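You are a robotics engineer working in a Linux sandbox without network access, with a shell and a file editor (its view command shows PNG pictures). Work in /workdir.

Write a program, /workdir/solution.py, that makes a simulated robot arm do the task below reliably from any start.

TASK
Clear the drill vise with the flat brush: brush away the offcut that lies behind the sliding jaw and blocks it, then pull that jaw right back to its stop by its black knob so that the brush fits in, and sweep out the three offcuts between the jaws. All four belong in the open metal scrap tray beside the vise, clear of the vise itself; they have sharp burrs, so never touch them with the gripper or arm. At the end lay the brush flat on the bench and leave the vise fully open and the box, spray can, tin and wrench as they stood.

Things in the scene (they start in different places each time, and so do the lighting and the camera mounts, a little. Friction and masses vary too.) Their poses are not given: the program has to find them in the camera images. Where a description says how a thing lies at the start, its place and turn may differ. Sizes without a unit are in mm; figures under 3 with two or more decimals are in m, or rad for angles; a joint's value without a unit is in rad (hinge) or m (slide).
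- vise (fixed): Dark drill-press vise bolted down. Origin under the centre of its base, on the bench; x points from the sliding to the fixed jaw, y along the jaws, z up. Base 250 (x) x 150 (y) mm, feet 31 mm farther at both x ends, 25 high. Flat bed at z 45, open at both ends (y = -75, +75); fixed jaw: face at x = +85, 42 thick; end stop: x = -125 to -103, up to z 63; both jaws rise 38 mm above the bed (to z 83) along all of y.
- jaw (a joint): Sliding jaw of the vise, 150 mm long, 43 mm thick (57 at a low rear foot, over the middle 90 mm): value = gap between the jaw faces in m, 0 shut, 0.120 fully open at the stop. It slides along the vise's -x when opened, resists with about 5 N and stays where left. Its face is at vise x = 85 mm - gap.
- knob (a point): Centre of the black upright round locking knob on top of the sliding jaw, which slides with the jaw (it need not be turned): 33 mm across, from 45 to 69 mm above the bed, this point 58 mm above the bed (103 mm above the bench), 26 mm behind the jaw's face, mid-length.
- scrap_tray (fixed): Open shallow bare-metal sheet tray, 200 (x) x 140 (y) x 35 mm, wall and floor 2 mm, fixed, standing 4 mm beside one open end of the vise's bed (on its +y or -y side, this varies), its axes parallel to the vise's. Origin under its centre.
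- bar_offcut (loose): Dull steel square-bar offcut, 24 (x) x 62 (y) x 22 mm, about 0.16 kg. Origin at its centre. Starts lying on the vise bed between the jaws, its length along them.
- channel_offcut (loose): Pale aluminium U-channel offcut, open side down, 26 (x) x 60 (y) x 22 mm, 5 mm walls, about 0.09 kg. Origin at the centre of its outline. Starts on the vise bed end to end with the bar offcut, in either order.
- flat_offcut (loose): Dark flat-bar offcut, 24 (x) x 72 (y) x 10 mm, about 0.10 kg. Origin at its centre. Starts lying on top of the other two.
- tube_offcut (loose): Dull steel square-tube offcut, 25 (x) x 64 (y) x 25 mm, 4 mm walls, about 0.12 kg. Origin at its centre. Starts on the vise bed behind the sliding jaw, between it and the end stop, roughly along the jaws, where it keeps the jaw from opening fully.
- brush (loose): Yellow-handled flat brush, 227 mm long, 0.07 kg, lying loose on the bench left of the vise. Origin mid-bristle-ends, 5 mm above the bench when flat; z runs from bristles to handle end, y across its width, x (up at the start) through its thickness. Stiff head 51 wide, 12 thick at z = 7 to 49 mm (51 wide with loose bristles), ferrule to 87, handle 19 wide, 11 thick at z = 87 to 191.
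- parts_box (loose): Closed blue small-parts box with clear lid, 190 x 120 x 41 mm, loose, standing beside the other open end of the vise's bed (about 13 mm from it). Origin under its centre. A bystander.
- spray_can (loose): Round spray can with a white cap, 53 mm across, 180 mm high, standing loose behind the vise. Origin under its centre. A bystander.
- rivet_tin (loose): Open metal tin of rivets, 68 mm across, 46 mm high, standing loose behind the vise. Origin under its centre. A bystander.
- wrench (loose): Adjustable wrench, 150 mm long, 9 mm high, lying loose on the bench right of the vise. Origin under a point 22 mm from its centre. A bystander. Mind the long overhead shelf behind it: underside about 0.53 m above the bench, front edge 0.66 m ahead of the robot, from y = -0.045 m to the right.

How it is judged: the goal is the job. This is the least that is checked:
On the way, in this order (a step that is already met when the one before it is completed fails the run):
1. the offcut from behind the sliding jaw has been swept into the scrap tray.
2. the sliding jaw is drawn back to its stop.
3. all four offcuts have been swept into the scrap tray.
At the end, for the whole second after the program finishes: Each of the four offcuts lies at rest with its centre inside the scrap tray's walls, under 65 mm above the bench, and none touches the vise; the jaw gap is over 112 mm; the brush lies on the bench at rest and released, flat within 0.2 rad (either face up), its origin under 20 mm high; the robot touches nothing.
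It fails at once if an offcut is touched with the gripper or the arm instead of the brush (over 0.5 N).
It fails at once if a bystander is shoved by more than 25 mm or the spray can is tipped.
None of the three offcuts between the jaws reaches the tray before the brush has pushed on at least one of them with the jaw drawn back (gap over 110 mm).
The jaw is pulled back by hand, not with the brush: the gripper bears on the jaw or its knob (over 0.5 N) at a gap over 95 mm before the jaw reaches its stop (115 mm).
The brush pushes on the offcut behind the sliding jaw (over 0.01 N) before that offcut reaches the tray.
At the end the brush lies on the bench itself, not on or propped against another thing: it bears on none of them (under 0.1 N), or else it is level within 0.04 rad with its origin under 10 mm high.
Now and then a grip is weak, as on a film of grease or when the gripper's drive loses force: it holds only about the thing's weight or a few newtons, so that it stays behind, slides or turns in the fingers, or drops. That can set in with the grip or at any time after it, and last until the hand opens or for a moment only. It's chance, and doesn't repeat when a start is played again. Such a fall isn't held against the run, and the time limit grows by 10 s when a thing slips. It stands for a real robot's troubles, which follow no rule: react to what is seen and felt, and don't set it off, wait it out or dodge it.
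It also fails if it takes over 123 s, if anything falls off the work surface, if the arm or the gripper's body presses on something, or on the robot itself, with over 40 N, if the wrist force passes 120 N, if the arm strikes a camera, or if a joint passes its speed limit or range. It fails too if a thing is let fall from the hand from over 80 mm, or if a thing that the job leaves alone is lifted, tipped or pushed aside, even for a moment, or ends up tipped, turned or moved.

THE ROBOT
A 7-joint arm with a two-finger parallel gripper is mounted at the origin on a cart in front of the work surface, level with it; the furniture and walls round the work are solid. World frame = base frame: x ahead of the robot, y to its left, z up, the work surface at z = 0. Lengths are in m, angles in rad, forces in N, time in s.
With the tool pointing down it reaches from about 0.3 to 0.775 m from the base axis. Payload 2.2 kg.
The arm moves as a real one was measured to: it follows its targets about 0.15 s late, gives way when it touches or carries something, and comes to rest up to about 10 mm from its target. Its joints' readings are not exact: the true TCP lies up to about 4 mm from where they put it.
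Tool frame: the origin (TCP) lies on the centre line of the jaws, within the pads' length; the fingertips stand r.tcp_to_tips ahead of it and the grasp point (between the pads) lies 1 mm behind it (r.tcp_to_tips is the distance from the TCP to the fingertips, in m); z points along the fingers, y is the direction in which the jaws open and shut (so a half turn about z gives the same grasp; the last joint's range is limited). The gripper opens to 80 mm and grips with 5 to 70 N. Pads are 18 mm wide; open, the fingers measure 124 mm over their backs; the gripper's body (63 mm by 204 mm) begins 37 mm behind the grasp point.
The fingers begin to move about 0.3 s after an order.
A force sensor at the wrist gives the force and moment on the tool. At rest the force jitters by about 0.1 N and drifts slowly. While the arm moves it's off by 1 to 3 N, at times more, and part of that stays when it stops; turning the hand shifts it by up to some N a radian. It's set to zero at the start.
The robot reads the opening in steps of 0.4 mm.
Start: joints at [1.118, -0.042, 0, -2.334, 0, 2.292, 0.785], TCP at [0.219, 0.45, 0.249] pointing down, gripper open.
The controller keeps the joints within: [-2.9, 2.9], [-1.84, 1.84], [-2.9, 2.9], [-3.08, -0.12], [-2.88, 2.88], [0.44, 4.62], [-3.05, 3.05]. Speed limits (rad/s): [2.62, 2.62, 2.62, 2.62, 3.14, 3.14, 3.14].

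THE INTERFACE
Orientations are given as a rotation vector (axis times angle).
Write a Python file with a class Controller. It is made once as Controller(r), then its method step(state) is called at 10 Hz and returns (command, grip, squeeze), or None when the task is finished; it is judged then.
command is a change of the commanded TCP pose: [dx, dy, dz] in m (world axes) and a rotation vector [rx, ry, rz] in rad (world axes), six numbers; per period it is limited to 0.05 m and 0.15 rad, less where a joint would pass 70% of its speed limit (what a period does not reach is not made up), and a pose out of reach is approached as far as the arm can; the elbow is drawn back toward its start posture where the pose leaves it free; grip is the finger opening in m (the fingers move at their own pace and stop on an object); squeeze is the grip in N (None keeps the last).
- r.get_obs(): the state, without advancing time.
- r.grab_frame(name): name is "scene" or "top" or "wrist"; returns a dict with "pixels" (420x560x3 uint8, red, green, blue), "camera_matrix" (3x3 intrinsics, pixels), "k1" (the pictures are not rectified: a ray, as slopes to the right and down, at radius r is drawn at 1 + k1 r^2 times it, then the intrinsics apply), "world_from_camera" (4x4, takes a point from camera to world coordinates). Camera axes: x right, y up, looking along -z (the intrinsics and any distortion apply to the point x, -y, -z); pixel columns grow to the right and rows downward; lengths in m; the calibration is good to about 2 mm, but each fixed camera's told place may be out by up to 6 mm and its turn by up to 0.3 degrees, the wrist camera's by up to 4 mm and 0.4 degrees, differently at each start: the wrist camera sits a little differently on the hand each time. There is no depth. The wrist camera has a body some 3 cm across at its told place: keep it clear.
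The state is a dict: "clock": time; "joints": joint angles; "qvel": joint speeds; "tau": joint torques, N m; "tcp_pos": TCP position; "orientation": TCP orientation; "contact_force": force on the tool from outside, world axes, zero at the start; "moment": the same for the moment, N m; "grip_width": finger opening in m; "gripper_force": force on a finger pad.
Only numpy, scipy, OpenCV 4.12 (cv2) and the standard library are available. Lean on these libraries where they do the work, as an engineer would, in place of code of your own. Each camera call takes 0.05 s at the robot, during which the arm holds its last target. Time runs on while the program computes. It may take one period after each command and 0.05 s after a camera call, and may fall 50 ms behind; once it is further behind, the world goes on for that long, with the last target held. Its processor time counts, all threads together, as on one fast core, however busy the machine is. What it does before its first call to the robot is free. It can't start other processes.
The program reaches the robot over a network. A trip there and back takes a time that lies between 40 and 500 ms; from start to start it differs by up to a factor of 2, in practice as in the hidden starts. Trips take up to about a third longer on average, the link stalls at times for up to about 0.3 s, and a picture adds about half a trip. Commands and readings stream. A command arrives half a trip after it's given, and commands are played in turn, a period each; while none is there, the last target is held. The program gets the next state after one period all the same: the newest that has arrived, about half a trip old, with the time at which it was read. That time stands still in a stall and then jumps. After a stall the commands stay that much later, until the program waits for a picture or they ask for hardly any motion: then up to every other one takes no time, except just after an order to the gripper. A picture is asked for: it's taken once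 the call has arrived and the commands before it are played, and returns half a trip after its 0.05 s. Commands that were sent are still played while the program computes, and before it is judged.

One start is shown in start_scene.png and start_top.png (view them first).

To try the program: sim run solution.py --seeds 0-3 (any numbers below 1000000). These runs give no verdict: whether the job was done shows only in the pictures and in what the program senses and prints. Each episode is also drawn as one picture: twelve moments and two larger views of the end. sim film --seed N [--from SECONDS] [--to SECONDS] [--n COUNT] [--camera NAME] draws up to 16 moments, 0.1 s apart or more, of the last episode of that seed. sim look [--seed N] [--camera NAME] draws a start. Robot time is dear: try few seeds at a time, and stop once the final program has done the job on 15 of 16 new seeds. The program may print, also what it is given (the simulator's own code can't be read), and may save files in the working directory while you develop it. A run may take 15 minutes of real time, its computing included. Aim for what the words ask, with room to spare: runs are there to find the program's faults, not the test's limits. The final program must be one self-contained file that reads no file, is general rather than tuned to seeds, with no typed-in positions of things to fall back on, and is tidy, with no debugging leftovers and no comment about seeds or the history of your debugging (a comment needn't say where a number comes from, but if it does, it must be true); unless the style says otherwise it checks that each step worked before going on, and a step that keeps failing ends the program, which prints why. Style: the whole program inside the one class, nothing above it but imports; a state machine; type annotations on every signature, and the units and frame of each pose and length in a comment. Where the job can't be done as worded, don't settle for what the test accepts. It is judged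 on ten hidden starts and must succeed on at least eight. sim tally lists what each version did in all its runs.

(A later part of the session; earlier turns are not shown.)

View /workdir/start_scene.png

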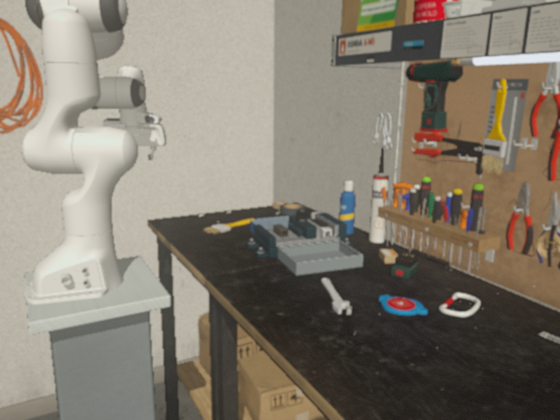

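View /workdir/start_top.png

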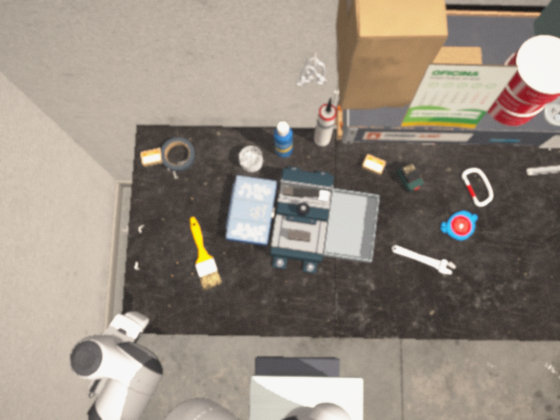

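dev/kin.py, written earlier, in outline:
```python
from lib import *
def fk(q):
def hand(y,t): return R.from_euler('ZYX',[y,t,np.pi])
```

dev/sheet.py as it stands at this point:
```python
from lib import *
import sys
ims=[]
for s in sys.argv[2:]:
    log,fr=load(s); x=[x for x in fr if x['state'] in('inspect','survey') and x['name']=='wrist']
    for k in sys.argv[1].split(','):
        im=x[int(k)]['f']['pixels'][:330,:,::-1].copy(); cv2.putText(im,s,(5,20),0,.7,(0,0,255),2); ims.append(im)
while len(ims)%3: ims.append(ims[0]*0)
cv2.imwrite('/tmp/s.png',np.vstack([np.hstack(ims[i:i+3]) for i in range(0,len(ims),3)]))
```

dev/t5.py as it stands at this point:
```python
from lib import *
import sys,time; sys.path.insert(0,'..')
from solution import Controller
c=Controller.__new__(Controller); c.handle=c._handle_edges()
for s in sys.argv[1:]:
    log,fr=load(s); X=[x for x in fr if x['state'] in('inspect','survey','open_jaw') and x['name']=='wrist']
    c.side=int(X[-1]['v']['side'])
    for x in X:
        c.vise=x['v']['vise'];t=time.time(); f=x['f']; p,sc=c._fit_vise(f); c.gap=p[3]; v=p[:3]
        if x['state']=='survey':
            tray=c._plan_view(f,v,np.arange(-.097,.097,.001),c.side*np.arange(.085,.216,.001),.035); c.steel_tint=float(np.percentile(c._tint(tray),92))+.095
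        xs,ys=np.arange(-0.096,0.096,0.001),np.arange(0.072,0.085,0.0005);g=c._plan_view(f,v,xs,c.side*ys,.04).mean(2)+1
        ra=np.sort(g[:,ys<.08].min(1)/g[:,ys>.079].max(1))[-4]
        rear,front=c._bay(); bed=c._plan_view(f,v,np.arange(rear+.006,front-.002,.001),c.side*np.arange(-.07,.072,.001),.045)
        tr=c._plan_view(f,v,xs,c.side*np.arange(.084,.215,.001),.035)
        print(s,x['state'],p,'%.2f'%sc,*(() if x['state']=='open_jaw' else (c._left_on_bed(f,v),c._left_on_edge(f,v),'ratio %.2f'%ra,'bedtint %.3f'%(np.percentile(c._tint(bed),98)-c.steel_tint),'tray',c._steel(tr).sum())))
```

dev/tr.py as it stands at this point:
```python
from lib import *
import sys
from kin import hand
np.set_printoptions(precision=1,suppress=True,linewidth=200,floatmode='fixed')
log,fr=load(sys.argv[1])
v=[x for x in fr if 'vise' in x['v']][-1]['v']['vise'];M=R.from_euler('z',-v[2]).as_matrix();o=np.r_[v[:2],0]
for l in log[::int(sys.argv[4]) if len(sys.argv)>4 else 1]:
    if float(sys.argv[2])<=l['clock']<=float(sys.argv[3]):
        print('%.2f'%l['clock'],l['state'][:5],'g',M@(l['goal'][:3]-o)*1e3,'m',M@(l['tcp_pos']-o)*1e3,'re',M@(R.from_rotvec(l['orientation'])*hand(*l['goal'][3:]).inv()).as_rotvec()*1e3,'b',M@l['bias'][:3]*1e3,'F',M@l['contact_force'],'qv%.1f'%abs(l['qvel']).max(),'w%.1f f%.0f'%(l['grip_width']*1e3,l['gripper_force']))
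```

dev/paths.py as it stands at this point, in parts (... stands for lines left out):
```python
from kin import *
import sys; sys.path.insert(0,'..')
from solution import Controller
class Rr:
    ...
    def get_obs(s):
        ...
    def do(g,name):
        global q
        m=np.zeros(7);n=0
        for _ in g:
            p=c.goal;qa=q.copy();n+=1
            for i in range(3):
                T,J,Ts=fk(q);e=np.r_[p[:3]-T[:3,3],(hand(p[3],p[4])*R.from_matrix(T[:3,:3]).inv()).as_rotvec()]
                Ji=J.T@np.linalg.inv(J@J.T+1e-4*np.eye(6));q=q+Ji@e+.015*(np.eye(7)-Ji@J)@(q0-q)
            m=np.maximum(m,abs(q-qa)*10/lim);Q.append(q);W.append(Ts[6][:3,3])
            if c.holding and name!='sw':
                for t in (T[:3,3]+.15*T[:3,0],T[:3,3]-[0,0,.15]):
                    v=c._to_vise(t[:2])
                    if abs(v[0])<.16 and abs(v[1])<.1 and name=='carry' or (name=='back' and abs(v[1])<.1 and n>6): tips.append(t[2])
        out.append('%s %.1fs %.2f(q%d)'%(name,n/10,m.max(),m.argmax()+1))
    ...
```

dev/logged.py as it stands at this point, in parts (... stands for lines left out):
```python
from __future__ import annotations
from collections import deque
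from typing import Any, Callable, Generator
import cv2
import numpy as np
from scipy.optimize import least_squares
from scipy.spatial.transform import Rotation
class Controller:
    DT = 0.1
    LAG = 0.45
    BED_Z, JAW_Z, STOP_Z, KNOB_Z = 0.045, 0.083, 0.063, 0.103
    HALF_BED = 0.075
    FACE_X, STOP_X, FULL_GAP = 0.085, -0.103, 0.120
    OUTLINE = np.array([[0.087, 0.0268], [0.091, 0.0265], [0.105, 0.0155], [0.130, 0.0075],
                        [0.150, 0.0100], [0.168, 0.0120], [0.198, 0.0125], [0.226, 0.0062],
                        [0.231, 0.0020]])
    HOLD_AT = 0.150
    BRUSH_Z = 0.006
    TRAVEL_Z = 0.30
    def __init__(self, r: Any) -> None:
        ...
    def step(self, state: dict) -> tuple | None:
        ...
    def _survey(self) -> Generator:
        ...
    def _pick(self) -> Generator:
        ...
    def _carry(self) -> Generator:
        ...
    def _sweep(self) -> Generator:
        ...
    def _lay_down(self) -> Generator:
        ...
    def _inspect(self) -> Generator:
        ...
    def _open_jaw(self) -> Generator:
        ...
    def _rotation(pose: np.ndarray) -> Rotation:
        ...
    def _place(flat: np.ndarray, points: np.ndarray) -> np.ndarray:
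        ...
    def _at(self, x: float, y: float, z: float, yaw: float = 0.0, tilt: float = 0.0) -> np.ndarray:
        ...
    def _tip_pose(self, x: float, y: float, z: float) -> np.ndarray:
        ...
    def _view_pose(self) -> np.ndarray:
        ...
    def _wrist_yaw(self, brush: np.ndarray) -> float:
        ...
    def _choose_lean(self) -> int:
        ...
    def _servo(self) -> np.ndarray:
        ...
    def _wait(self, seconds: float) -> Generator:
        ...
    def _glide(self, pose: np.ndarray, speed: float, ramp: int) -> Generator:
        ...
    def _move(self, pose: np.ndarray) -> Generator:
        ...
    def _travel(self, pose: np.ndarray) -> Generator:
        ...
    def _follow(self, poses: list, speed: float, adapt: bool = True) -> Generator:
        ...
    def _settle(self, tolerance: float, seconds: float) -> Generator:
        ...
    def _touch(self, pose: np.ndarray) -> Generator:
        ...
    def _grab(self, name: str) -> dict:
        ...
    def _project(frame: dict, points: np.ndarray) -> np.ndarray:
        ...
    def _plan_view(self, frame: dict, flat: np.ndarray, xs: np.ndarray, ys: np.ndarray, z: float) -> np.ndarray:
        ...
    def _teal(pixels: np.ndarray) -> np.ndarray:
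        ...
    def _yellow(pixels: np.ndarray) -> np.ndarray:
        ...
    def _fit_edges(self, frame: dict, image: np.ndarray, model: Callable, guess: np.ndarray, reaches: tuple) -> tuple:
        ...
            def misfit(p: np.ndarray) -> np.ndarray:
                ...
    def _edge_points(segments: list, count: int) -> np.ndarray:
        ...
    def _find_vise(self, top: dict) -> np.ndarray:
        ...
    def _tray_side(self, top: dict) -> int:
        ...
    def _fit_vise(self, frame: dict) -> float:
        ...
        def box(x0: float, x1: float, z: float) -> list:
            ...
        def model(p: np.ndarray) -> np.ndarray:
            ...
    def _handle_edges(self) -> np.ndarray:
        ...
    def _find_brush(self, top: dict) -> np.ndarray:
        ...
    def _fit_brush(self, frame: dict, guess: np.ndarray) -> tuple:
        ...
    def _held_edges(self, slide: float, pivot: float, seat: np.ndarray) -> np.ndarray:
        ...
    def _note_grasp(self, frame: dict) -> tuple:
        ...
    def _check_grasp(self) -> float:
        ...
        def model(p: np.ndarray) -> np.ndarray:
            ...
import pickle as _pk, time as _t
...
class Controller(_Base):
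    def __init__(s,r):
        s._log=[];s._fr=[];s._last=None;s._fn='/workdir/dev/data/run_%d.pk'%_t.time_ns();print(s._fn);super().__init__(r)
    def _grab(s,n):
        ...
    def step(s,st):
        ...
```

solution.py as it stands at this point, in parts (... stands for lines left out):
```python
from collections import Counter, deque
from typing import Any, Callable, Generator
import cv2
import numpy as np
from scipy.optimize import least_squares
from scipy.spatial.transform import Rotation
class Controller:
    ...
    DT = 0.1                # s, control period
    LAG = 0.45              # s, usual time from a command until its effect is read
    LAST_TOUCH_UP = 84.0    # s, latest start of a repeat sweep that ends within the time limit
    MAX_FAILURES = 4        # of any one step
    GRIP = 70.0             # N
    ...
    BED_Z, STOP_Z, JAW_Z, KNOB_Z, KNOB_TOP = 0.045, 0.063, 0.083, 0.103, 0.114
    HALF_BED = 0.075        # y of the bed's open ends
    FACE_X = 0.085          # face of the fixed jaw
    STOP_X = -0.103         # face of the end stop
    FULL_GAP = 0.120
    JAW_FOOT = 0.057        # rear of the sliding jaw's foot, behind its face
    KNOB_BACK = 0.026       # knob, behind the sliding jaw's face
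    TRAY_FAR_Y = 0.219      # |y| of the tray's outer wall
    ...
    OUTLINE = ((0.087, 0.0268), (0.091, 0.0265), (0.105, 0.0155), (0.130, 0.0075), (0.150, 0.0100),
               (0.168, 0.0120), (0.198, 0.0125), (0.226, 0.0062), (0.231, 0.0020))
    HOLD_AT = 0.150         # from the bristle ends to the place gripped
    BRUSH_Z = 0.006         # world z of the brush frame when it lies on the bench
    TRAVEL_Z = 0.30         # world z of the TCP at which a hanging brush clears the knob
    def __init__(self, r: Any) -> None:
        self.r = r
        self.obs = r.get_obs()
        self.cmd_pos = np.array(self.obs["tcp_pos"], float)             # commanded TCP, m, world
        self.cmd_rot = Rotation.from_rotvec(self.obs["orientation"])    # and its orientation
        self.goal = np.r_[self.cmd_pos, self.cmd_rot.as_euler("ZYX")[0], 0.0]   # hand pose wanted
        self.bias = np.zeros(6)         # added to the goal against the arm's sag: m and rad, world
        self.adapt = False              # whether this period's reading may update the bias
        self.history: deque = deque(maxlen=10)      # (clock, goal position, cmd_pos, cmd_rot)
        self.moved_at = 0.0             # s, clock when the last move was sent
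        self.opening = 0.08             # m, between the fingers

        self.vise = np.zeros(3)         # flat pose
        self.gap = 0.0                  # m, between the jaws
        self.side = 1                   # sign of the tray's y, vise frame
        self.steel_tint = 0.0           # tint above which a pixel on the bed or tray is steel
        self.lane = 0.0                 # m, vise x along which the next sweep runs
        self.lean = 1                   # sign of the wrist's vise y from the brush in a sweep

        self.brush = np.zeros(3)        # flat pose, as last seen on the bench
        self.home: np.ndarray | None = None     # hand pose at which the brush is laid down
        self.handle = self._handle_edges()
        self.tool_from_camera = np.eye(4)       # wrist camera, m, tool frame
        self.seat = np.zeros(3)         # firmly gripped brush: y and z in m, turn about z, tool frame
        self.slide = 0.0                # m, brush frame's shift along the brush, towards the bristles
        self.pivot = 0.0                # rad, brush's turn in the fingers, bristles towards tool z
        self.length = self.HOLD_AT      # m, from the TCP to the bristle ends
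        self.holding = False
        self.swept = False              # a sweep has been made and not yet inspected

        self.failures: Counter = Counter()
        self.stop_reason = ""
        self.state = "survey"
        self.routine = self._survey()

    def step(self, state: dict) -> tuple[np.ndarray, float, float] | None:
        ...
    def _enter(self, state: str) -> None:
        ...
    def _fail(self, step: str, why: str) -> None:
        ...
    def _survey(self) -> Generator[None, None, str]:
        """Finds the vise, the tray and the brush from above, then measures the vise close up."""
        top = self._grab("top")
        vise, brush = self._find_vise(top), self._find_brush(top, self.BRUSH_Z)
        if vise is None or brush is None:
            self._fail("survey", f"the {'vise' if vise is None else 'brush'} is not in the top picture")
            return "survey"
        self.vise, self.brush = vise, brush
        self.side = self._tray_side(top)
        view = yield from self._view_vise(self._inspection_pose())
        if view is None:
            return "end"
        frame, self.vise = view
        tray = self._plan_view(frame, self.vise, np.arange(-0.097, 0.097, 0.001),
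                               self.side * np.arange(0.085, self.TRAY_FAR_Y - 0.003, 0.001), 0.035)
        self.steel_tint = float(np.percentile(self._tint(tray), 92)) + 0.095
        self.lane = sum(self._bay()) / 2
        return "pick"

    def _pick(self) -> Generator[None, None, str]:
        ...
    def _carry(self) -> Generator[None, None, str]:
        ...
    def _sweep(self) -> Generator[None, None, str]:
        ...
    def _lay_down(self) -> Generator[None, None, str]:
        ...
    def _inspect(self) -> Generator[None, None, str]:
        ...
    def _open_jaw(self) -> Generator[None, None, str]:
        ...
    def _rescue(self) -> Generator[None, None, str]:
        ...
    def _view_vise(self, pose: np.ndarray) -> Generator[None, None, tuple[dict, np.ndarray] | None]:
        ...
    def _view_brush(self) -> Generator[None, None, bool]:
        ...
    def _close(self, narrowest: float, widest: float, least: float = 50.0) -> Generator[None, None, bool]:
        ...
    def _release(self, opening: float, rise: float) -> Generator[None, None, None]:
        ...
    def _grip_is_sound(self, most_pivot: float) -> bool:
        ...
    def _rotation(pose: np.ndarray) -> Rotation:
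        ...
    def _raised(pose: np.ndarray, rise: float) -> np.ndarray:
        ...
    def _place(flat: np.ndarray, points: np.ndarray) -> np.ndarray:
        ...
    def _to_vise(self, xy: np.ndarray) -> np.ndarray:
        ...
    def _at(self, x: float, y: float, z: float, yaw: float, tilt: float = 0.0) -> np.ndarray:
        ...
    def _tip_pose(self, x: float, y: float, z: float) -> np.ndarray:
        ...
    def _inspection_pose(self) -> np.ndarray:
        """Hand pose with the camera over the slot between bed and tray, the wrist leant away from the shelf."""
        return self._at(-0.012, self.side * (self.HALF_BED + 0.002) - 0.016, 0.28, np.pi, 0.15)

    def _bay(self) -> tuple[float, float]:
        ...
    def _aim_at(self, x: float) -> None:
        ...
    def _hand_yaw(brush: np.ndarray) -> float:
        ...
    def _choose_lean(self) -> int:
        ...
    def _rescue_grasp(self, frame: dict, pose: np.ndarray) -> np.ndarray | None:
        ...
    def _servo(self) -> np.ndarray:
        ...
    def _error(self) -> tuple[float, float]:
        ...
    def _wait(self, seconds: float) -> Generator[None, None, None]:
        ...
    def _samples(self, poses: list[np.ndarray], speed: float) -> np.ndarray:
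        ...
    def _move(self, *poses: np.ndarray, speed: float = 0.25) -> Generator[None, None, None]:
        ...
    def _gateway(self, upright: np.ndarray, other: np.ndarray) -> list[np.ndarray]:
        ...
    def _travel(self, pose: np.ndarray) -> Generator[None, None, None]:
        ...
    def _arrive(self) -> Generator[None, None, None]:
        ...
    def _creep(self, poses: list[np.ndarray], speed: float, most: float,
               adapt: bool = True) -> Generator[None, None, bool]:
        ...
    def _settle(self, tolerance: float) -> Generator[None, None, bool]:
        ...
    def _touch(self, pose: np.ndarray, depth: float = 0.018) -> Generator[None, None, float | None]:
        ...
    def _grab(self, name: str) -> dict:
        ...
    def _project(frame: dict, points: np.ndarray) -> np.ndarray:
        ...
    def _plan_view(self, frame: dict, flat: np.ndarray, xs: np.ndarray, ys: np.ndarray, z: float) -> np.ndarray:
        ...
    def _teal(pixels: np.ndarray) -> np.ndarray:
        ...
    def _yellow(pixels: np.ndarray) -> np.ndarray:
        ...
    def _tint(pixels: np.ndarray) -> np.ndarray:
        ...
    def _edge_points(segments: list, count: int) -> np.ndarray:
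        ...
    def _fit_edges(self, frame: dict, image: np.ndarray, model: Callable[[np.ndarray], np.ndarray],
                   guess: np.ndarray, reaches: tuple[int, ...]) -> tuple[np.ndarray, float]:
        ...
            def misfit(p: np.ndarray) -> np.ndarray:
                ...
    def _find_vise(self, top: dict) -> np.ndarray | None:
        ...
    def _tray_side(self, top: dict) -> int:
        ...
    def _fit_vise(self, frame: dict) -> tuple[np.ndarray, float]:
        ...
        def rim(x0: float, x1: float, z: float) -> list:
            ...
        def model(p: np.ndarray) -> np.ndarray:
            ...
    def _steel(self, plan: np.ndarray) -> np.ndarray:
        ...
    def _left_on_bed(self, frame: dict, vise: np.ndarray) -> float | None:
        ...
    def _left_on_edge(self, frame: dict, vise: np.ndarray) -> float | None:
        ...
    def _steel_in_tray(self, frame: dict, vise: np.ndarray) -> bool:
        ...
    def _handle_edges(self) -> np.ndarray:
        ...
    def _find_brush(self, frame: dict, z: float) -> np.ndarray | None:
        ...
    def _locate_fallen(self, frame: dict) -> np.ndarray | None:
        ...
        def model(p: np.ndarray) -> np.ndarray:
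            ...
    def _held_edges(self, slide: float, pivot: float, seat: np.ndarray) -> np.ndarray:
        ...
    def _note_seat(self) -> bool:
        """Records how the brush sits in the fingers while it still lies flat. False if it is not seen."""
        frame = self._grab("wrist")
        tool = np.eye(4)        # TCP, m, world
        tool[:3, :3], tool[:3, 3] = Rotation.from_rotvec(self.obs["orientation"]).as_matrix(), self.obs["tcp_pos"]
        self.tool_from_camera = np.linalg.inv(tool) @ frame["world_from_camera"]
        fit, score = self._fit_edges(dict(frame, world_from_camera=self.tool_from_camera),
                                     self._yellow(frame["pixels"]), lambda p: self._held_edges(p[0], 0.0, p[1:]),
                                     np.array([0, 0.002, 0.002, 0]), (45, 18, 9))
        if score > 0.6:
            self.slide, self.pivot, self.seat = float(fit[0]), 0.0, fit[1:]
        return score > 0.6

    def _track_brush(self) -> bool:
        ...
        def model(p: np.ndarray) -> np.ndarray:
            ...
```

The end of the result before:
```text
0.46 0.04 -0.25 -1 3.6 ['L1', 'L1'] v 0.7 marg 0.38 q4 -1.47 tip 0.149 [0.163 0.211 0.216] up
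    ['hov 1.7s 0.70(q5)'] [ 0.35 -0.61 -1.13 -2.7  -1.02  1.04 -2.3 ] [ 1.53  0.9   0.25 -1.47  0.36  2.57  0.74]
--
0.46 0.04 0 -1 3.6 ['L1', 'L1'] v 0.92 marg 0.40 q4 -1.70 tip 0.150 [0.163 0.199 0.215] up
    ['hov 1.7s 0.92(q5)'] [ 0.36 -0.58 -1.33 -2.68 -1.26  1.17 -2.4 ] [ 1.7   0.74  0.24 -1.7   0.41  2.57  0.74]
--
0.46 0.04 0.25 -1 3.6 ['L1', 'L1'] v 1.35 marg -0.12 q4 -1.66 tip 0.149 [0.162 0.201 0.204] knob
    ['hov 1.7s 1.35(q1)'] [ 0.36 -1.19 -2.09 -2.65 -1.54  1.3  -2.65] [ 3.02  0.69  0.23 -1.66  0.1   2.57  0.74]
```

```bash
cd /workdir/dev; cat > t7.py <<'E'
from kin import *
log,fr=load(3)
for g in (.005,.015,.03,.06,.1,.2):
    q=log[0]['joints'].copy();E=[]
    for l in log:
        for i in range(3):
            T,J,Ts=fk(q);e=np.r_[l['tcp_pos']-T[:3,3],(R.from_rotvec(l['orientation'])*R.from_matrix(T[:3,:3]).inv()).as_rotvec()]
            Ji=J.T@np.linalg.inv(J@J.T+1e-4*np.eye(6));q=q+Ji@e+g*(np.eye(7)-Ji@J)@(q0-q)
        E.append(q-l['joints'])
    print(g,np.sqrt(np.mean(np.square(E),0)))
E
python3 t7.py
```

```text
0.005 [0.1101 0.0124 0.1145 0.0027 0.0658 0.0173 0.041 ]
0.015 [0.186  0.0276 0.1949 0.0054 0.1281 0.0371 0.0791]
0.03 [0.2039 0.0278 0.2135 0.0065 0.1644 0.0354 0.1014]
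0.06 [0.2092 0.0276 0.219  0.007  0.1812 0.0335 0.1116]
0.1 [0.211  0.0274 0.2208 0.007  0.1859 0.0328 0.1145]
0.2 [0.212  0.0273 0.2219 0.007  0.1883 0.0324 0.116 ]
```

```bash
cd /workdir/dev; sed -i 's/(.005,.015,.03,.06,.1,.2)/(0,.001,.002,.003,.004)/' t7.py; python3 t7.py; sed -i 's/+.015\*(np.eye/+.002*(np.eye/' paths.py paths2.py; python3 paths2.py | awk '{print}' | cut -c1-150 | awk 'NR%2==1'
```

```text
0 [0.5817 0.5464 0.6301 0.0547 0.6575 0.304  0.4497]
0.001 [0.3592 0.2672 0.3831 0.0325 0.3095 0.1922 0.2097]
0.002 [0.2431 0.1479 0.2602 0.0195 0.1751 0.1262 0.1142]
0.003 [0.161  0.0676 0.1716 0.0097 0.098  0.0682 0.0617]
0.004 [0.1154 0.0245 0.121  0.0044 0.0679 0.03   0.0423]
0.46 0.04 -0.25 1 3.6 ['L1', 'L1'] v 0.46 marg 0.54 q4 -1.31 tip 0.150 [0.163 0.211 0.216] up
0.46 0.04 -0.25 -1 3.6 ['L1', 'L1'] v 0.66 marg 0.38 q4 -1.46 tip 0.149 [0.163 0.211 0.216] up
0.46 0.04 -0.25 -1 0.9 ['L1', 'L1'] v 0.45 marg 0.38 q4 -1.48 tip 0.149 [0.163 0.211 0.216] up
0.46 0.04 0 1 0.9 ['L1', 'L1'] v 0.46 marg 0.52 q4 -1.65 tip 0.150 [0.163 0.211 0.216] up
    ['hov 1.7s 0.68(q5)'] [ 0.37 -0.55 -1.19 -2.68 -1.27  1.16 -2.44] [ 1.56  0.73  0.11 -1.7   0.55  2.57  0.74]
0.46 0.04 0.25 1 3.6 ['L1', 'L1'] v 0.47 marg 0.48 q4 -1.70 tip 0.149 [0.163 0.223 0.216] up
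0.46 0.04 0.25 -1 3.6 ['L1', 'L1'] v 0.85 marg 0.40 q4 -1.70 tip 0.149 [0.162 0.201 0.204] knob
0.46 0.04 0.25 -1 0.9 ['L1', 'L1'] v 0.53 marg 0.43 q4 -2.02 tip 0.150 [0.162 0.201 0.204] knob
0.46 0.17 -0.25 1 0.9 ['L-1', 'L-1'] v 0.54 marg 0.31 q4 -1.93 tip -0.068 [0.059 0.243 0.241] carry
0.46 0.17 -0.25 -1 0.9 ['L-1', 'L-1'] v 0.47 marg 0.37 q4 -2.01 tip -0.077 [0.053 0.237 0.231] back
0.46 0.17 0 1 0.9 ['L1', 'L1'] v 0.48 marg 0.54 q4 -1.12 tip -0.068 [0.218 0.289 0.256] carry
0.46 0.17 0 -1 0.9 ['L1', 'L1'] v 0.54 marg 0.50 q4 -1.30 tip -0.075 [0.216 0.267 0.241] back
0.46 0.17 0.25 1 0.9 ['L1', 'L1'] v 0.51 marg 0.54 q4 -1.51 tip -0.069 [0.223 0.311 0.271] carry
0.46 0.17 0.25 -1 0.9 ['L1', 'L1'] v 0.52 marg 0.53 q4 -1.63 tip -0.075 [0.196 0.282 0.247] view
0.625 0.04 -0.25 1 0.9 ['L-1', 'L-1'] v 0.5 marg 0.54 q4 -1.62 tip 0.145 [0.037 0.051 0.057] carry
0.625 0.04 -0.25 -1 0.9 ['L-1', 'L-1'] v 0.56 marg 0.54 q4 -1.58 tip 0.133 [0.036 0.051 0.056] knob
0.625 0.04 0 1 0.9 ['L-1', 'L-1'] v 0.52 marg 0.54 q4 -1.22 tip 0.150 [0.01  0.022 0.05 ] carry
0.625 0.04 0 -1 0.9 ['L1', 'L-1'] v 0.59 marg 0.45 q4 -1.10 tip 0.150 [0.01  0.022 0.05 ] back
0.625 0.04 0.25 1 0.9 ['L1', 'L1'] v 0.54 marg 0.51 q4 -1.39 tip 0.150 [0.039 0.113 0.061] up
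0.625 0.04 0.25 -1 0.9 ['L1', 'L1'] v 0.56 marg 0.15 q4 -1.46 tip 0.145 [0.003 0.082 0.041] knob
0.625 0.17 -0.25 1 0.9 ['L-1', 'L-1'] v 0.5 marg 0.54 q4 -1.59 tip 0.080 [0.046 0.084 0.089] carry
0.625 0.17 -0.25 -1 0.9 ['L-1', 'L-1'] v 0.5 marg 0.54 q4 -1.66 tip 0.080 [0.04  0.083 0.089] back
0.625 0.17 0 1 0.9 ['L-1', 'L-1'] v 0.52 marg 0.54 q4 -1.46 tip 0.080 [0.023 0.053 0.05 ] carry
0.625 0.17 0 -1 0.9 ['L-1', 'L-1'] v 0.53 marg 0.54 q4 -1.41 tip 0.080 [0.014 0.032 0.05 ] back
0.625 0.17 0.25 1 0.9 ['L-1', 'L-1'] v 0.61 marg 0.54 q4 -0.96 tip 0.109 [ 0.015 -0.009  0.008] carry
0.625 0.17 0.25 -1 0.9 ['L1', 'L1'] v 0.51 marg 0.44 q4 -0.89 tip 0.100 [0.073 0.175 0.132] view
```

```bash
cd /workdir; python3 - <<'E'
s=open('solution.py').read()
a=s.index('        """Hand pose with the camera over the slot');b=s.index('    def _bay(')
s=s[:a]+'''        """Hand pose with the camera over the slot between bed and tray; near the shelf the wrist leans back."""
        back = float(np.clip((self.vise[0] - 0.53) / 0.07, 0, 1))
        return self._at(0.015 - 0.027 * back, self.side * (self.HALF_BED + 0.002) - 0.016, 0.28, np.pi, 0.15 * back)

'''+s[b:]
open('solution.py','w').write(s)
E
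cat > dev/wrap.txt <<'E'

import pickle as _pk, time as _t
np.set_printoptions(precision=4,suppress=True,linewidth=170)
_Base=Controller
class Controller(_Base):
    def __init__(s,r):
        s._log=[];s._fr=[];s._msg=[];s._last=None;s._fn='/workdir/dev/data/run_%d.pk'%_t.time_ns();print(s._fn);super().__init__(r)
    def _grab(s,n):
        f=super()._grab(n); s._fr.append(dict(name=n,f=f,obs=s.obs,state=s.state,v={k:np.copy(getattr(s,k)) for k in ('vise','gap','side','lean','brush','seat','slide','pivot','steel_tint','tool_from_camera','home') if getattr(s,k,None) is not None})); return f
    def _track_brush(s):
        o=super()._track_brush(); s._msg.append('(%s s%.0f p%.2f f%.0f)'%('' if o else 'LOST',s.slide*1e3,s.pivot,s.obs['gripper_force'])); return o
    def _touch(s,p,**k):
        z=yield from super()._touch(p,**k); s._msg.append('T'+('None' if z is None else '%.1f/%.0f'%((z-p[2])*1e3,np.linalg.norm(s.obs['tcp_pos'][:2]-p[:2])*1e3))); return z
    def _fit_edges(s,*a):
        o=super()._fit_edges(*a); s._msg.append('%d'%(o[1]*100)); return o
    def _arrive(s):
        t=s.obs['clock']; yield from super()._arrive()
        if s.obs['clock']-t>.9: s._msg.append('RESYNC%.1f'%(s.obs['clock']-t))
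    def _inject(s,st): pass
    def step(s,st):
        s._inject(st)
        try: o=super().step(st)
        except Exception:
            _pk.dump((s._log,s._fr),open(s._fn,'wb')); raise
        s._log.append(dict(st,goal=s.goal.copy(),bias=s.bias.copy(),state=s.state,opening=s.opening))
        if s.state!=s._last:
            s._msg.append('| %.0f %s'%(st['clock'],s.state)+('%+d'%s.lean if s.state=='carry' else '')); s._last=s.state
        if o is None or st['clock']>121 and len(s._log)%20==0:
            _pk.dump((s._log,s._fr),open(s._fn,'wb')); print(s.vise,s.side,'gap %.1f'%(s.gap*1e3),' '.join(s._msg)); s._msg=[]
        return o
E
cat > dev/go.sh <<'E'
cd /workdir; cat solution.py dev/wrap.txt $2 > dev/logged.py; sim run dev/logged.py --seeds $1 | tee -a dev/all.log | grep -v -e 'drawn' -e '\.pk$' -e 'printed:' | sed 's/peaks (.*): //'
E
bash dev/go.sh 2,107,122,130
```

```text
seed 2: ran (82.98 s, 0.2 s of it while the program computed)
  {'wrist_N': 17.65, 'joint_speed': 0.48}
    Done: the vise is clear and open.
    [ 0.5471  0.1416 -0.2051] -1 gap 120.6 | 0 survey 94 | 3 pick 92 T2.4/1 91 91 ( s3 p-0.00 f70) | 10 carry-1 93 ( s3 p0.01 f70) T2.3/2 93 ( s3 p0.01 f70) | 19 sweep | 25 lay_down 91 ( s3 p-0.00 f70) T1.6/1 91 | 35 inspect 96 | 37 open_jaw 96 | 46 pick 93 T2.4/1 91 91 ( s2 p-0.00 f70) | 54 carry-1 91 ( s2 p0.01 f70) T2.1/0 91 ( s2 p0.01 f70) | 62 sweep | 68 lay_down 91 ( s2 p0.03 f70) T0.4/1 92 | 79 inspect 96 | 81 end
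seed 107: ran (76.23 s, 0.24 s of it while the program computed)
  {'wrist_N': 21.51, 'joint_speed': 0.5}
    Done: the vise is clear and open.
    [0.6241 0.0782 0.1239] 1 gap 120.0 | 0 survey 96 | 3 pick 94 T1.2/1 89 93 ( s-2 p0.00 f70) | 11 carry+1 91 ( s-1 p0.01 f70) T1.3/1 93 ( s-1 p0.01 f70) | 17 sweep | 23 lay_down 89 ( s-2 p0.00 f70) T1.1/1 95 | 30 inspect 95 | 33 open_jaw 95 | 43 pick 94 T1.3/2 89 89 ( s-2 p0.00 f70) | 49 carry-1 89 ( s-1 p0.02 f70) T-0.7/1 91 ( s-1 p0.01 f70) | 56 sweep | 63 lay_down 93 ( s-2 p-0.05 f70) T1.6/2 95 | 71 inspect 96 | 74 end
seed 122: ran (73.33 s, 0.2 s of it while the program computed)
  {'wrist_N': 16.57, 'joint_speed': 0.5}
    Done: the vise is clear and open.
    [ 0.5039  0.0472 -0.1482] -1 gap 120.2 | 0 survey 92 | 3 pick 94 T2.2/1 91 91 ( s2 p0.00 f70) | 9 carry+1 91 ( s2 p0.02 f70) T1.5/1 91 ( s2 p0.02 f70) | 16 sweep | 21 lay_down 91 ( s2 p0.00 f70) T2.1/2 94 | 30 inspect 91 | 32 open_jaw 89 | 41 pick 94 T2.2/1 93 89 ( s1 p-0.00 f70) | 48 carry+1 93 ( s1 p0.02 f70) T0.8/1 93 ( s1 p0.02 f70) | 55 sweep | 60 lay_down 89 ( s1 p-0.01 f70) T0.8/0 97 | 69 inspect 92 | 71 end
seed 130: ran (79.15 s, 0.46 s of it while the program computed)
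  {'wrist_N': 17.2, 'joint_speed': 0.48}
    Done: the vise is clear and open.
    [ 0.4969  0.0814 -0.1996] 1 gap 120.1 | 0 survey 96 | 3 pick 93 T2.0/3 91 91 ( s2 p0.01 f64) | 9 carry+1 91 ( s2 p0.06 f70) T1.7/1 91 ( s2 p0.06 f70) | 16 sweep | 22 lay_down 89 ( s2 p0.06 f70) T2.4/2 94 | 30 inspect 96 | 32 open_jaw 95 | 41 pick 94 T1.6/2 91 91 ( s1 p0.00 f70) | 49 carry-1 91 ( s1 p0.01 f70) T0.6/0 91 ( s1 p0.01 f70) | 58 sweep | 64 lay_down 91 ( s1 p-0.03 f70) T1.1/1 94 | 75 inspect 98 | 77 end
4 run
```

```bash
cd /workdir/dev; python3 sheet.py 0,1,-1 2 107 122 130; python3 t5.py 2 107 122 130 | grep -v open_jaw; python3 tr.py 130 57 65 2 | cut -c1-190; python3 tr.py 107 33 43 3; ls -t ../pics | head -4
```

View /tmp/s.png

```text
2 survey [ 0.551   0.1421 -0.2047  0.0459] 0.95 -0.06850392875851227 None ratio 0.26 bedtint 0.084 tray 0
2 inspect [ 0.551   0.1422 -0.2037  0.0461] 0.96 None None ratio 0.27 bedtint -0.065 tray 928
2 inspect [ 0.551   0.1421 -0.2029  0.1206] 0.96 None None ratio 0.24 bedtint -0.067 tray 4375
107 survey [0.6249 0.0783 0.1237 0.045 ] 0.97 -0.05895844748858442 None ratio 0.25 bedtint 0.137 tray 0
107 inspect [0.625  0.0781 0.1225 0.0451] 0.95 None None ratio 0.23 bedtint -0.034 tray 968
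107 inspect [0.6248 0.0782 0.1219 0.12  ] 0.96 None None ratio 0.24 bedtint -0.030 tray 4608
122 survey [ 0.5049  0.0472 -0.1477  0.0485] 0.93 -0.06904008221993829 None ratio 0.25 bedtint 0.085 tray 0
122 inspect [ 0.5052  0.0476 -0.1472  0.0485] 0.91 None None ratio 0.24 bedtint -0.047 tray 861
122 inspect [ 0.5053  0.0475 -0.1474  0.1202] 0.92 None None ratio 0.25 bedtint -0.043 tray 3345
130 survey [ 0.5004  0.0842 -0.1999  0.0434] 0.97 -0.06227586206896547 None ratio 0.19 bedtint 0.050 tray 0
130 inspect [ 0.5002  0.0842 -0.2     0.0435] 0.96 None None ratio 0.16 bedtint -0.056 tray 951
130 inspect [ 0.5002  0.0842 -0.2005  0.1201] 0.98 None None ratio 0.19 bedtint -0.051 tray 4034
57.17 carry g [-63.3 -50.0 225.2] m [-65.0 -49.9 239.4] re [-2.7  3.3 -0.1] b [ 5.6 -1.1  0.3] F [-1.4  0.1  0.5] qv0.2 w18.1 f70
57.38 carry g [-63.3 -50.0 220.2] m [-64.3 -50.0 233.8] re [ 2.5  0.4 -0.3] b [ 5.9 -1.1  0.2] F [-1.6 -0.2 -0.6] qv0.2 w18.1 f70
57.56 carry g [-63.3 -50.0 215.2] m [-64.1 -49.9 229.4] re [ 8.1  0.3 -0.5] b [ 6.0 -1.1  0.1] F [-1.3 -0.1  0.1] qv0.1 w18.1 f70
57.77 carry g [-63.3 -50.0 236.1] m [-63.1 -49.6 228.8] re [14.3 -1.1 -1.0] b [ 6.0 -1.1  0.1] F [-2.3  0.2  5.2] qv0.1 w18.1 f70
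57.97 carry g [-63.3 -50.0 248.8] m [-62.9 -49.7 228.6] re [20.4 -2.0 -2.9] b [ 6.0 -1.1  0.1] F [-3.4 -0.3 10.2] qv0.1 w18.1 f70
58.56 sweep g [-41.6 -59.6 248.8] m [-55.8 -49.7 246.7] re [ 23.6 -27.3  -1.6] b [ 6.0 -1.1  0.1] F [-1.0  0.8  0.8] qv0.0 w18.1 f70
58.76 sweep g [  1.7 -78.8 248.8] m [-56.4 -49.8 246.7] re [ 23.3 -25.6  -2.3] b [ 6.0 -1.1  0.1] F [-1.3  1.0  0.0] qv0.0 w18.1 f70
58.92 sweep g [ 37.8 -94.8 248.8] m [-51.3 -53.9 248.9] re [ 19.3 -27.9 -10.3] b [ 6.0 -1.1  0.1] F [-2.1  1.6 -0.6] qv0.2 w18.1 f70
59.16 sweep g [ 45.0 -98.0 242.8] m [-13.8 -72.7 257.0] re [  1.9 -35.3 -35.4] b [ 6.0 -1.1  0.1] F [-0.7  0.5  0.2] qv0.7 w18.1 f70
59.36 sweep g [ 45.0 -98.0 218.8] m [ 29.4 -90.7 254.7] re [ -4.5 -33.8 -49.7] b [ 6.0 -1.1  0.1] F [-0.3 -0.4 -0.5] qv0.6 w18.1 f70
59.54 sweep g [ 45.0 -98.0 210.2] m [ 48.9 -97.0 246.2] re [ -3.2 -28.8 -42.3] b [ 5.0 -1.4  0.8] F [ 0.3 -0.4  0.4] qv0.2 w18.1 f70
59.73 sweep g [ 45.0 -98.0 205.0] m [ 47.3 -96.3 231.4] re [  5.4  -6.7 -28.2] b [ 4.1 -1.9  1.1] F [-0.7 -0.6 -0.2] qv0.2 w18.1 f70
59.95 sweep g [ 45.0 -98.0 199.8] m [ 46.0 -96.4 212.7] re [ 15.9   6.8 -22.6] b [ 4.5 -2.3  0.5] F [-1.4  1.0 -1.4] qv0.2 w18.1 f70
60.14 sweep g [ 45.0 -98.0 199.8] m [ 46.2 -97.2 209.8] re [17.8  5.6 -8.7] b [ 4.2 -2.3  0.6] F [-1.1  0.7  0.2] qv0.1 w18.1 f70
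60.33 sweep g [ 45.0 -98.0 199.8] m [ 45.9 -97.9 205.8] re [ 9.6  5.9 -2.7] b [ 3.8 -2.2  0.7] F [-1.1  0.3 -0.0] qv0.1 w18.1 f70
60.55 sweep g [ 45.0 -90.6 199.5] m [ 46.1 -97.8 202.2] re [6.4 4.9 0.5] b [ 3.5 -2.3 -0.1] F [-1.4  0.6 -0.3] qv0.1 w18.1 f70
60.75 sweep g [ 45.0 -75.8 199.0] m [ 46.3 -97.9 203.0] re [4.4 0.1 1.8] b [ 3.1 -2.4 -1.1] F [-1.7  0.6 -0.1] qv0.1 w18.1 f70
60.95 sweep g [ 47.0 -61.4 197.7] m [ 46.8 -96.4 203.1] re [ 3.4 -3.2  3.1] b [ 2.7 -2.7 -1.8] F [-1.6 -0.1 -0.4] qv0.2 w18.1 f70
61.15 sweep g [ 50.3 -47.1 195.8] m [ 46.6 -81.5 200.6] re [-0.2 -3.7 17.1] b [ 2.2 -3.1 -2.0] F [-0.2  0.4 -1.2] qv0.2 w18.1 f70
61.36 sweep g [ 52.0 -32.6 194.7] m [ 45.4 -66.1 197.7] re [-10.4  -3.9  30.8] b [ 2.4 -3.9 -1.5] F [-1.4  0.2 -0.2] qv0.1 w18.1 f70
61.53 sweep g [ 52.0 -17.8 194.6] m [ 46.8 -55.4 195.7] re [-17.1  -5.4  33.6] b [ 3.2 -3.1 -1.2] F [-0.5 -0.4  0.3] qv0.2 w18.1 f70
61.73 sweep g [ 52.0  -3.0 194.5] m [ 49.4 -42.4 194.1] re [-14.9  -3.7  27.8] b [ 3.8 -2.5 -1.1] F [-1.5 -0.7  0.7] qv0.1 w18.1 f70
61.96 sweep g [ 52.0  11.8 194.3] m [ 50.6 -25.5 194.1] re [-6.6  0.8 17.6] b [ 3.9 -2.8 -1.0] F [-1.3 -0.3  0.3] qv0.2 w18.1 f70
62.15 sweep g [ 52.0  26.5 194.2] m [ 51.0 -11.3 194.6] re [-0.6  2.1 10.0] b [ 4.2 -2.4 -1.0] F [-1.2 -0.5  0.3] qv0.2 w18.1 f70
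62.34 sweep g [ 52.0  41.3 194.1] m [ 51.2   2.3 195.4] re [5.0 1.8 4.0] b [ 4.3 -1.9 -1.4] F [-1.1 -0.2  0.1] qv0.1 w18.1 f70
62.53 sweep g [ 52.0  56.1 193.9] m [ 51.4  16.2 195.7] re [7.5 1.0 0.5] b [ 4.5 -1.0 -1.8] F [-1.7 -0.2  1.4] qv0.1 w18.1 f70
62.73 sweep g [ 52.0  70.9 193.8] m [ 51.4  31.6 195.4] re [ 6.9  0.3 -0.4] b [ 4.6 -0.9 -2.1] F [-1.2  0.5  0.4] qv0.1 w18.1 f70
62.92 sweep g [ 52.0  85.7 193.5] m [ 51.0  45.7 194.9] re [ 5.1  0.4 -0.8] b [ 4.9 -0.3 -2.2] F [-1.3  0.8 -0.0] qv0.1 w18.1 f70
63.12 sweep g [ 52.0 100.4 193.3] m [ 50.0  60.9 194.3] re [ 2.7  0.8 -1.2] b [ 5.5 -0.1 -2.3] F [-1.0 -0.5 -0.4] qv0.1 w18.1 f70
63.36 sweep g [ 52.0 115.2 193.1] m [ 48.7  78.3 193.8] re [-0.2  1.3 -2.4] b [ 6.5 -0.5 -2.3] F [-1.5  0.5  0.1] qv0.1 w18.1 f70
63.55 sweep g [ 52.0 130.0 192.8] m [ 49.0  92.6 193.7] re [-1.8  0.8 -2.3] b [ 7.3 -0.2 -2.4] F [-1.4  1.6  0.6] qv0.1 w18.1 f70
63.73 sweep g [ 52.0 130.0 192.8] m [ 49.7 106.0 193.5] re [-2.2  0.3 -1.6] b [ 7.3 -0.2 -2.4] F [-1.8  1.3 -0.6] qv0.1 w18.1 f70
63.94 lay_d g [ 52.0 130.0 228.2] m [ 50.6 121.1 193.1] re [-1.4 -0.3 -0.7] b [ 4.6 -0.1 -1.5] F [-1.8  0.7 -1.0] qv0.1 w18.1 f70
64.13 lay_d g [ 35.0 126.6 282.5] m [ 51.2 128.7 192.2] re [57.1 -0.4  0.4] b [ 3.0 -0.1 -1.0] F [-1.4  1.1 -0.0] qv0.0 w18.1 f70
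64.35 lay_d g [  7.3 127.3 299.2] m [ 56.4 131.2 201.4] re [232.2  -3.2 -76.1] b [ 1.9 -0.0 -0.6] F [-0.1  0.9 -0.3] qv0.2 w18.1 f70
64.53 lay_d g [ -2.5 139.4 300.0] m [ 61.7 135.2 247.8] re [ 429.2   31.2 -227.4] b [ 1.2 -0.0 -0.4] F [0.3 0.9 1.3] qv0.9 w18.1 f70
64.76 lay_d g [-10.9 152.3 300.0] m [ 30.0 134.5 299.4] re [ 493.1   96.2 -347.1] b [ 0.8 -0.0 -0.3] F [-0.9 -0.4  0.6] qv1.0 w18.1 f70
64.95 lay_d g [-19.3 165.2 300.0] m [ -0.7 138.1 304.8] re [ 476.8  176.5 -397.6] b [ 0.5 -0.0 -0.2] F [-1.2  0.7 -1.7] qv1.2 w18.1 f70
33.52 open_ g [ -9.2  56.3 270.0] m [-13.7  60.7 279.7] re [-13.0 -25.3 106.4] b [ 0.0  0.0 -0.0] F [-0.0  1.5  0.0] qv0.0 w80.1 f0
33.84 open_ g [ -3.2  42.2 240.0] m [-13.6  60.5 279.7] re [-26.2 -56.4 469.8] b [ 0.0  0.0 -0.0] F [0.1 1.4 0.1] qv0.0 w80.1 f0
34.15 open_ g [  2.8  28.1 210.0] m [-14.0  55.8 267.7] re [-36.0 -69.0 718.6] b [ 0.0  0.0 -0.0] F [0.5 0.4 0.9] qv0.8 w75.2 f0
34.44 open_ g [  8.8  14.1 180.0] m [ -8.4  41.5 238.1] re [-44.9 -61.4 771.6] b [ 0.0  0.0 -0.0] F [ 1.4  1.6 -0.5] qv1.1 w60.1 f0
34.73 open_ g [ 14.1   1.6 153.3] m [ -2.2  26.4 210.1] re [-67.9 -40.6 758.5] b [ 0.0  0.0 -0.0] F [-0.1  0.3  0.5] qv1.1 w60.1 f0
35.05 open_ g [ 14.7  -0.0 150.0] m [  3.7  12.0 180.5] re [-40.3 -19.0 431.2] b [ 0.0  0.0 -0.0] F [ 2.0 -0.1  0.5] qv0.9 w60.1 f0
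35.30 open_ g [ 14.7  -0.0 150.0] m [  6.2   1.2 157.8] re [-13.4   0.8 152.3] b [ 0.0  0.0 -0.0] F [ 0.6  1.1 -0.1] qv0.7 w60.1 f0
35.65 open_ g [ 14.7  -0.0 145.9] m [ 10.5  -0.6 151.0] re [-7.1  3.0 23.2] b [ 1.1  0.2 -0.3] F [1.1 0.1 0.2] qv0.1 w60.1 f0
35.93 open_ g [ 14.7  -0.0 133.6] m [ 10.7  -0.0 151.1] re [-6.2  2.6 14.6] b [ 2.8  0.2 -0.8] F [ 0.2  0.5 -0.1] qv0.0 w60.1 f0
36.26 open_ g [ 14.7  -0.0 121.4] m [ 10.0   0.7 148.7] re [1.1 6.3 7.3] b [ 4.0 -0.2 -1.4] F [ 0.5 -0.3  0.4] qv0.1 w60.1 f0
36.55 open_ g [ 14.7  -0.0 109.1] m [  9.3   1.0 135.4] re [ 5.8 15.6 -0.1] b [ 6.2 -0.5 -1.9] F [1.2 0.8 0.4] qv0.1 w60.1 f0
36.80 open_ g [ 14.7  -0.0 105.0] m [ 10.5   1.0 125.0] re [ 8.5 14.7 -2.9] b [ 7.2 -0.7 -1.2] F [0.5 0.1 0.1] qv0.1 w60.1 f0
37.10 open_ g [ 14.7  -0.0 105.0] m [ 12.4   1.1 117.4] re [10.2 11.1 -4.5] b [ 7.2 -1.1 -1.2] F [0.6 0.7 0.4] qv0.0 w60.1 f0
37.44 open_ g [ 14.7  -0.0 105.0] m [ 13.6   1.1 105.5] re [ 9.8  5.9 -5.6] b [ 7.5 -1.4 -1.9] F [-0.3  0.3 -0.7] qv0.1 w60.1 f0
37.76 open_ g [ 14.7  -0.0 105.0] m [ 16.1   0.7 106.0] re [ 6.5  0.9 -4.2] b [ 7.5 -1.4 -1.9] F [ 0.9  0.8 -0.1] qv0.0 w60.1 f0
38.00 open_ g [ 14.7  -0.0 105.0] m [ 16.0   0.4 105.9] re [ 3.7  1.3 -2.7] b [ 7.5 -1.4 -1.9] F [ 0.8  0.6 -0.1] qv0.0 w60.1 f0
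38.36 open_ g [ 14.7  -0.0 105.0] m [ 16.1   0.2 105.8] re [ 1.6  0.8 -1.7] b [ 7.5 -1.4 -1.9] F [ 0.7  0.7 -0.1] qv0.0 w53.7 f0
38.64 open_ g [  7.7  -0.0 105.0] m [ 16.1   0.2 105.6] re [ 1.4  0.8 -1.7] b [ 7.5 -1.4 -1.9] F [-1.8  0.2  2.6] qv0.0 w32.1 f70
38.93 open_ g [-13.2  -0.0 105.0] m [ 16.1   0.2 105.5] re [ 1.1  1.0 -1.8] b [ 7.5 -1.4 -1.9] F [-3.5  0.5  5.2] qv0.0 w32.1 f70
39.23 open_ g [-34.2   0.0 105.0] m [ 16.1   0.2 105.5] re [ 0.9  1.0 -1.8] b [ 7.5 -1.4 -1.9] F [-4.3  0.4  6.3] qv0.0 w32.1 f70
39.51 open_ g [-55.2   0.0 105.0] m [ 15.2   0.1 105.3] re [ 0.9 -4.0 -1.9] b [ 7.5 -1.4 -1.9] F [7.0 1.2 6.0] qv0.1 w32.1 f70
39.84 open_ g [-76.2   0.0 105.0] m [ -3.9   0.3 105.2] re [ 1.2 -3.1 -2.0] b [ 7.5 -1.4 -1.9] F [6.9 1.6 6.5] qv0.3 w32.1 f70
40.13 open_ g [-76.2   0.0 105.0] m [-24.7   0.4 105.1] re [ 1.5 -2.8 -2.1] b [ 7.5 -1.4 -1.9] F [6.8 1.0 5.1] qv0.3 w32.1 f70
40.42 open_ g [-57.6   0.4 105.0] m [-45.2   0.6 105.0] re [ 1.7 -2.6 -2.2] b [ 7.5 -1.4 -1.9] F [6.6 0.9 6.0] qv0.3 w32.1 f70
40.76 open_ g [-57.6   0.4 105.0] m [-60.2   0.7 104.9] re [ 1.6 -6.2 -2.1] b [ 7.5 -1.4 -1.9] F [8.6 0.9 4.6] qv0.0 w32.1 f70
41.05 open_ g [-57.6   0.4 105.0] m [-60.1   0.7 104.9] re [ 1.8 -6.2 -2.1] b [ 7.5 -1.4 -1.9] F [7.8 0.8 4.0] qv0.0 w32.1 f70
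41.35 open_ g [-57.6   0.4 138.3] m [-58.2   0.7 105.9] re [ 1.7 -9.2 -2.1] b [ 7.5 -1.4 -1.9] F [ 0.4  0.4 -0.3] qv0.1 w37.8 f0
41.63 open_ g [-52.9  -0.5 163.0] m [-55.2   0.4 106.0] re [  1.7 -12.3  -2.4] b [ 6.0 -1.2 -1.5] F [ 0.6  0.3 -0.0] qv0.0 w59.3 f0
41.95 open_ g [-13.9  -7.4 226.3] m [-46.3   0.7 119.3] re [  1.7 -30.9  -2.1] b [ 3.1 -0.6 -0.8] F [-1.0  0.0 -3.3] qv0.3 w60.1 f1
42.25 open_ g [  0.8 -10.0 250.0] m [-44.8   0.8 156.5] re [  5.1 -35.9  -2.4] b [ 2.0 -0.4 -0.5] F [ 0.4 -0.4 -0.2] qv0.2 w60.1 f0
42.55 pick g [ -6.0  -3.2 245.6] m [-16.0  -4.0 210.0] re [  6.9 -43.3  16.0] b [ 1.6 -0.3 -0.4] F [ 1.1  0.9 -0.3] qv0.7 w60.1 f0
film_43_130.png
film_43_122.png
film_43_107.png
film_43_2.png
```

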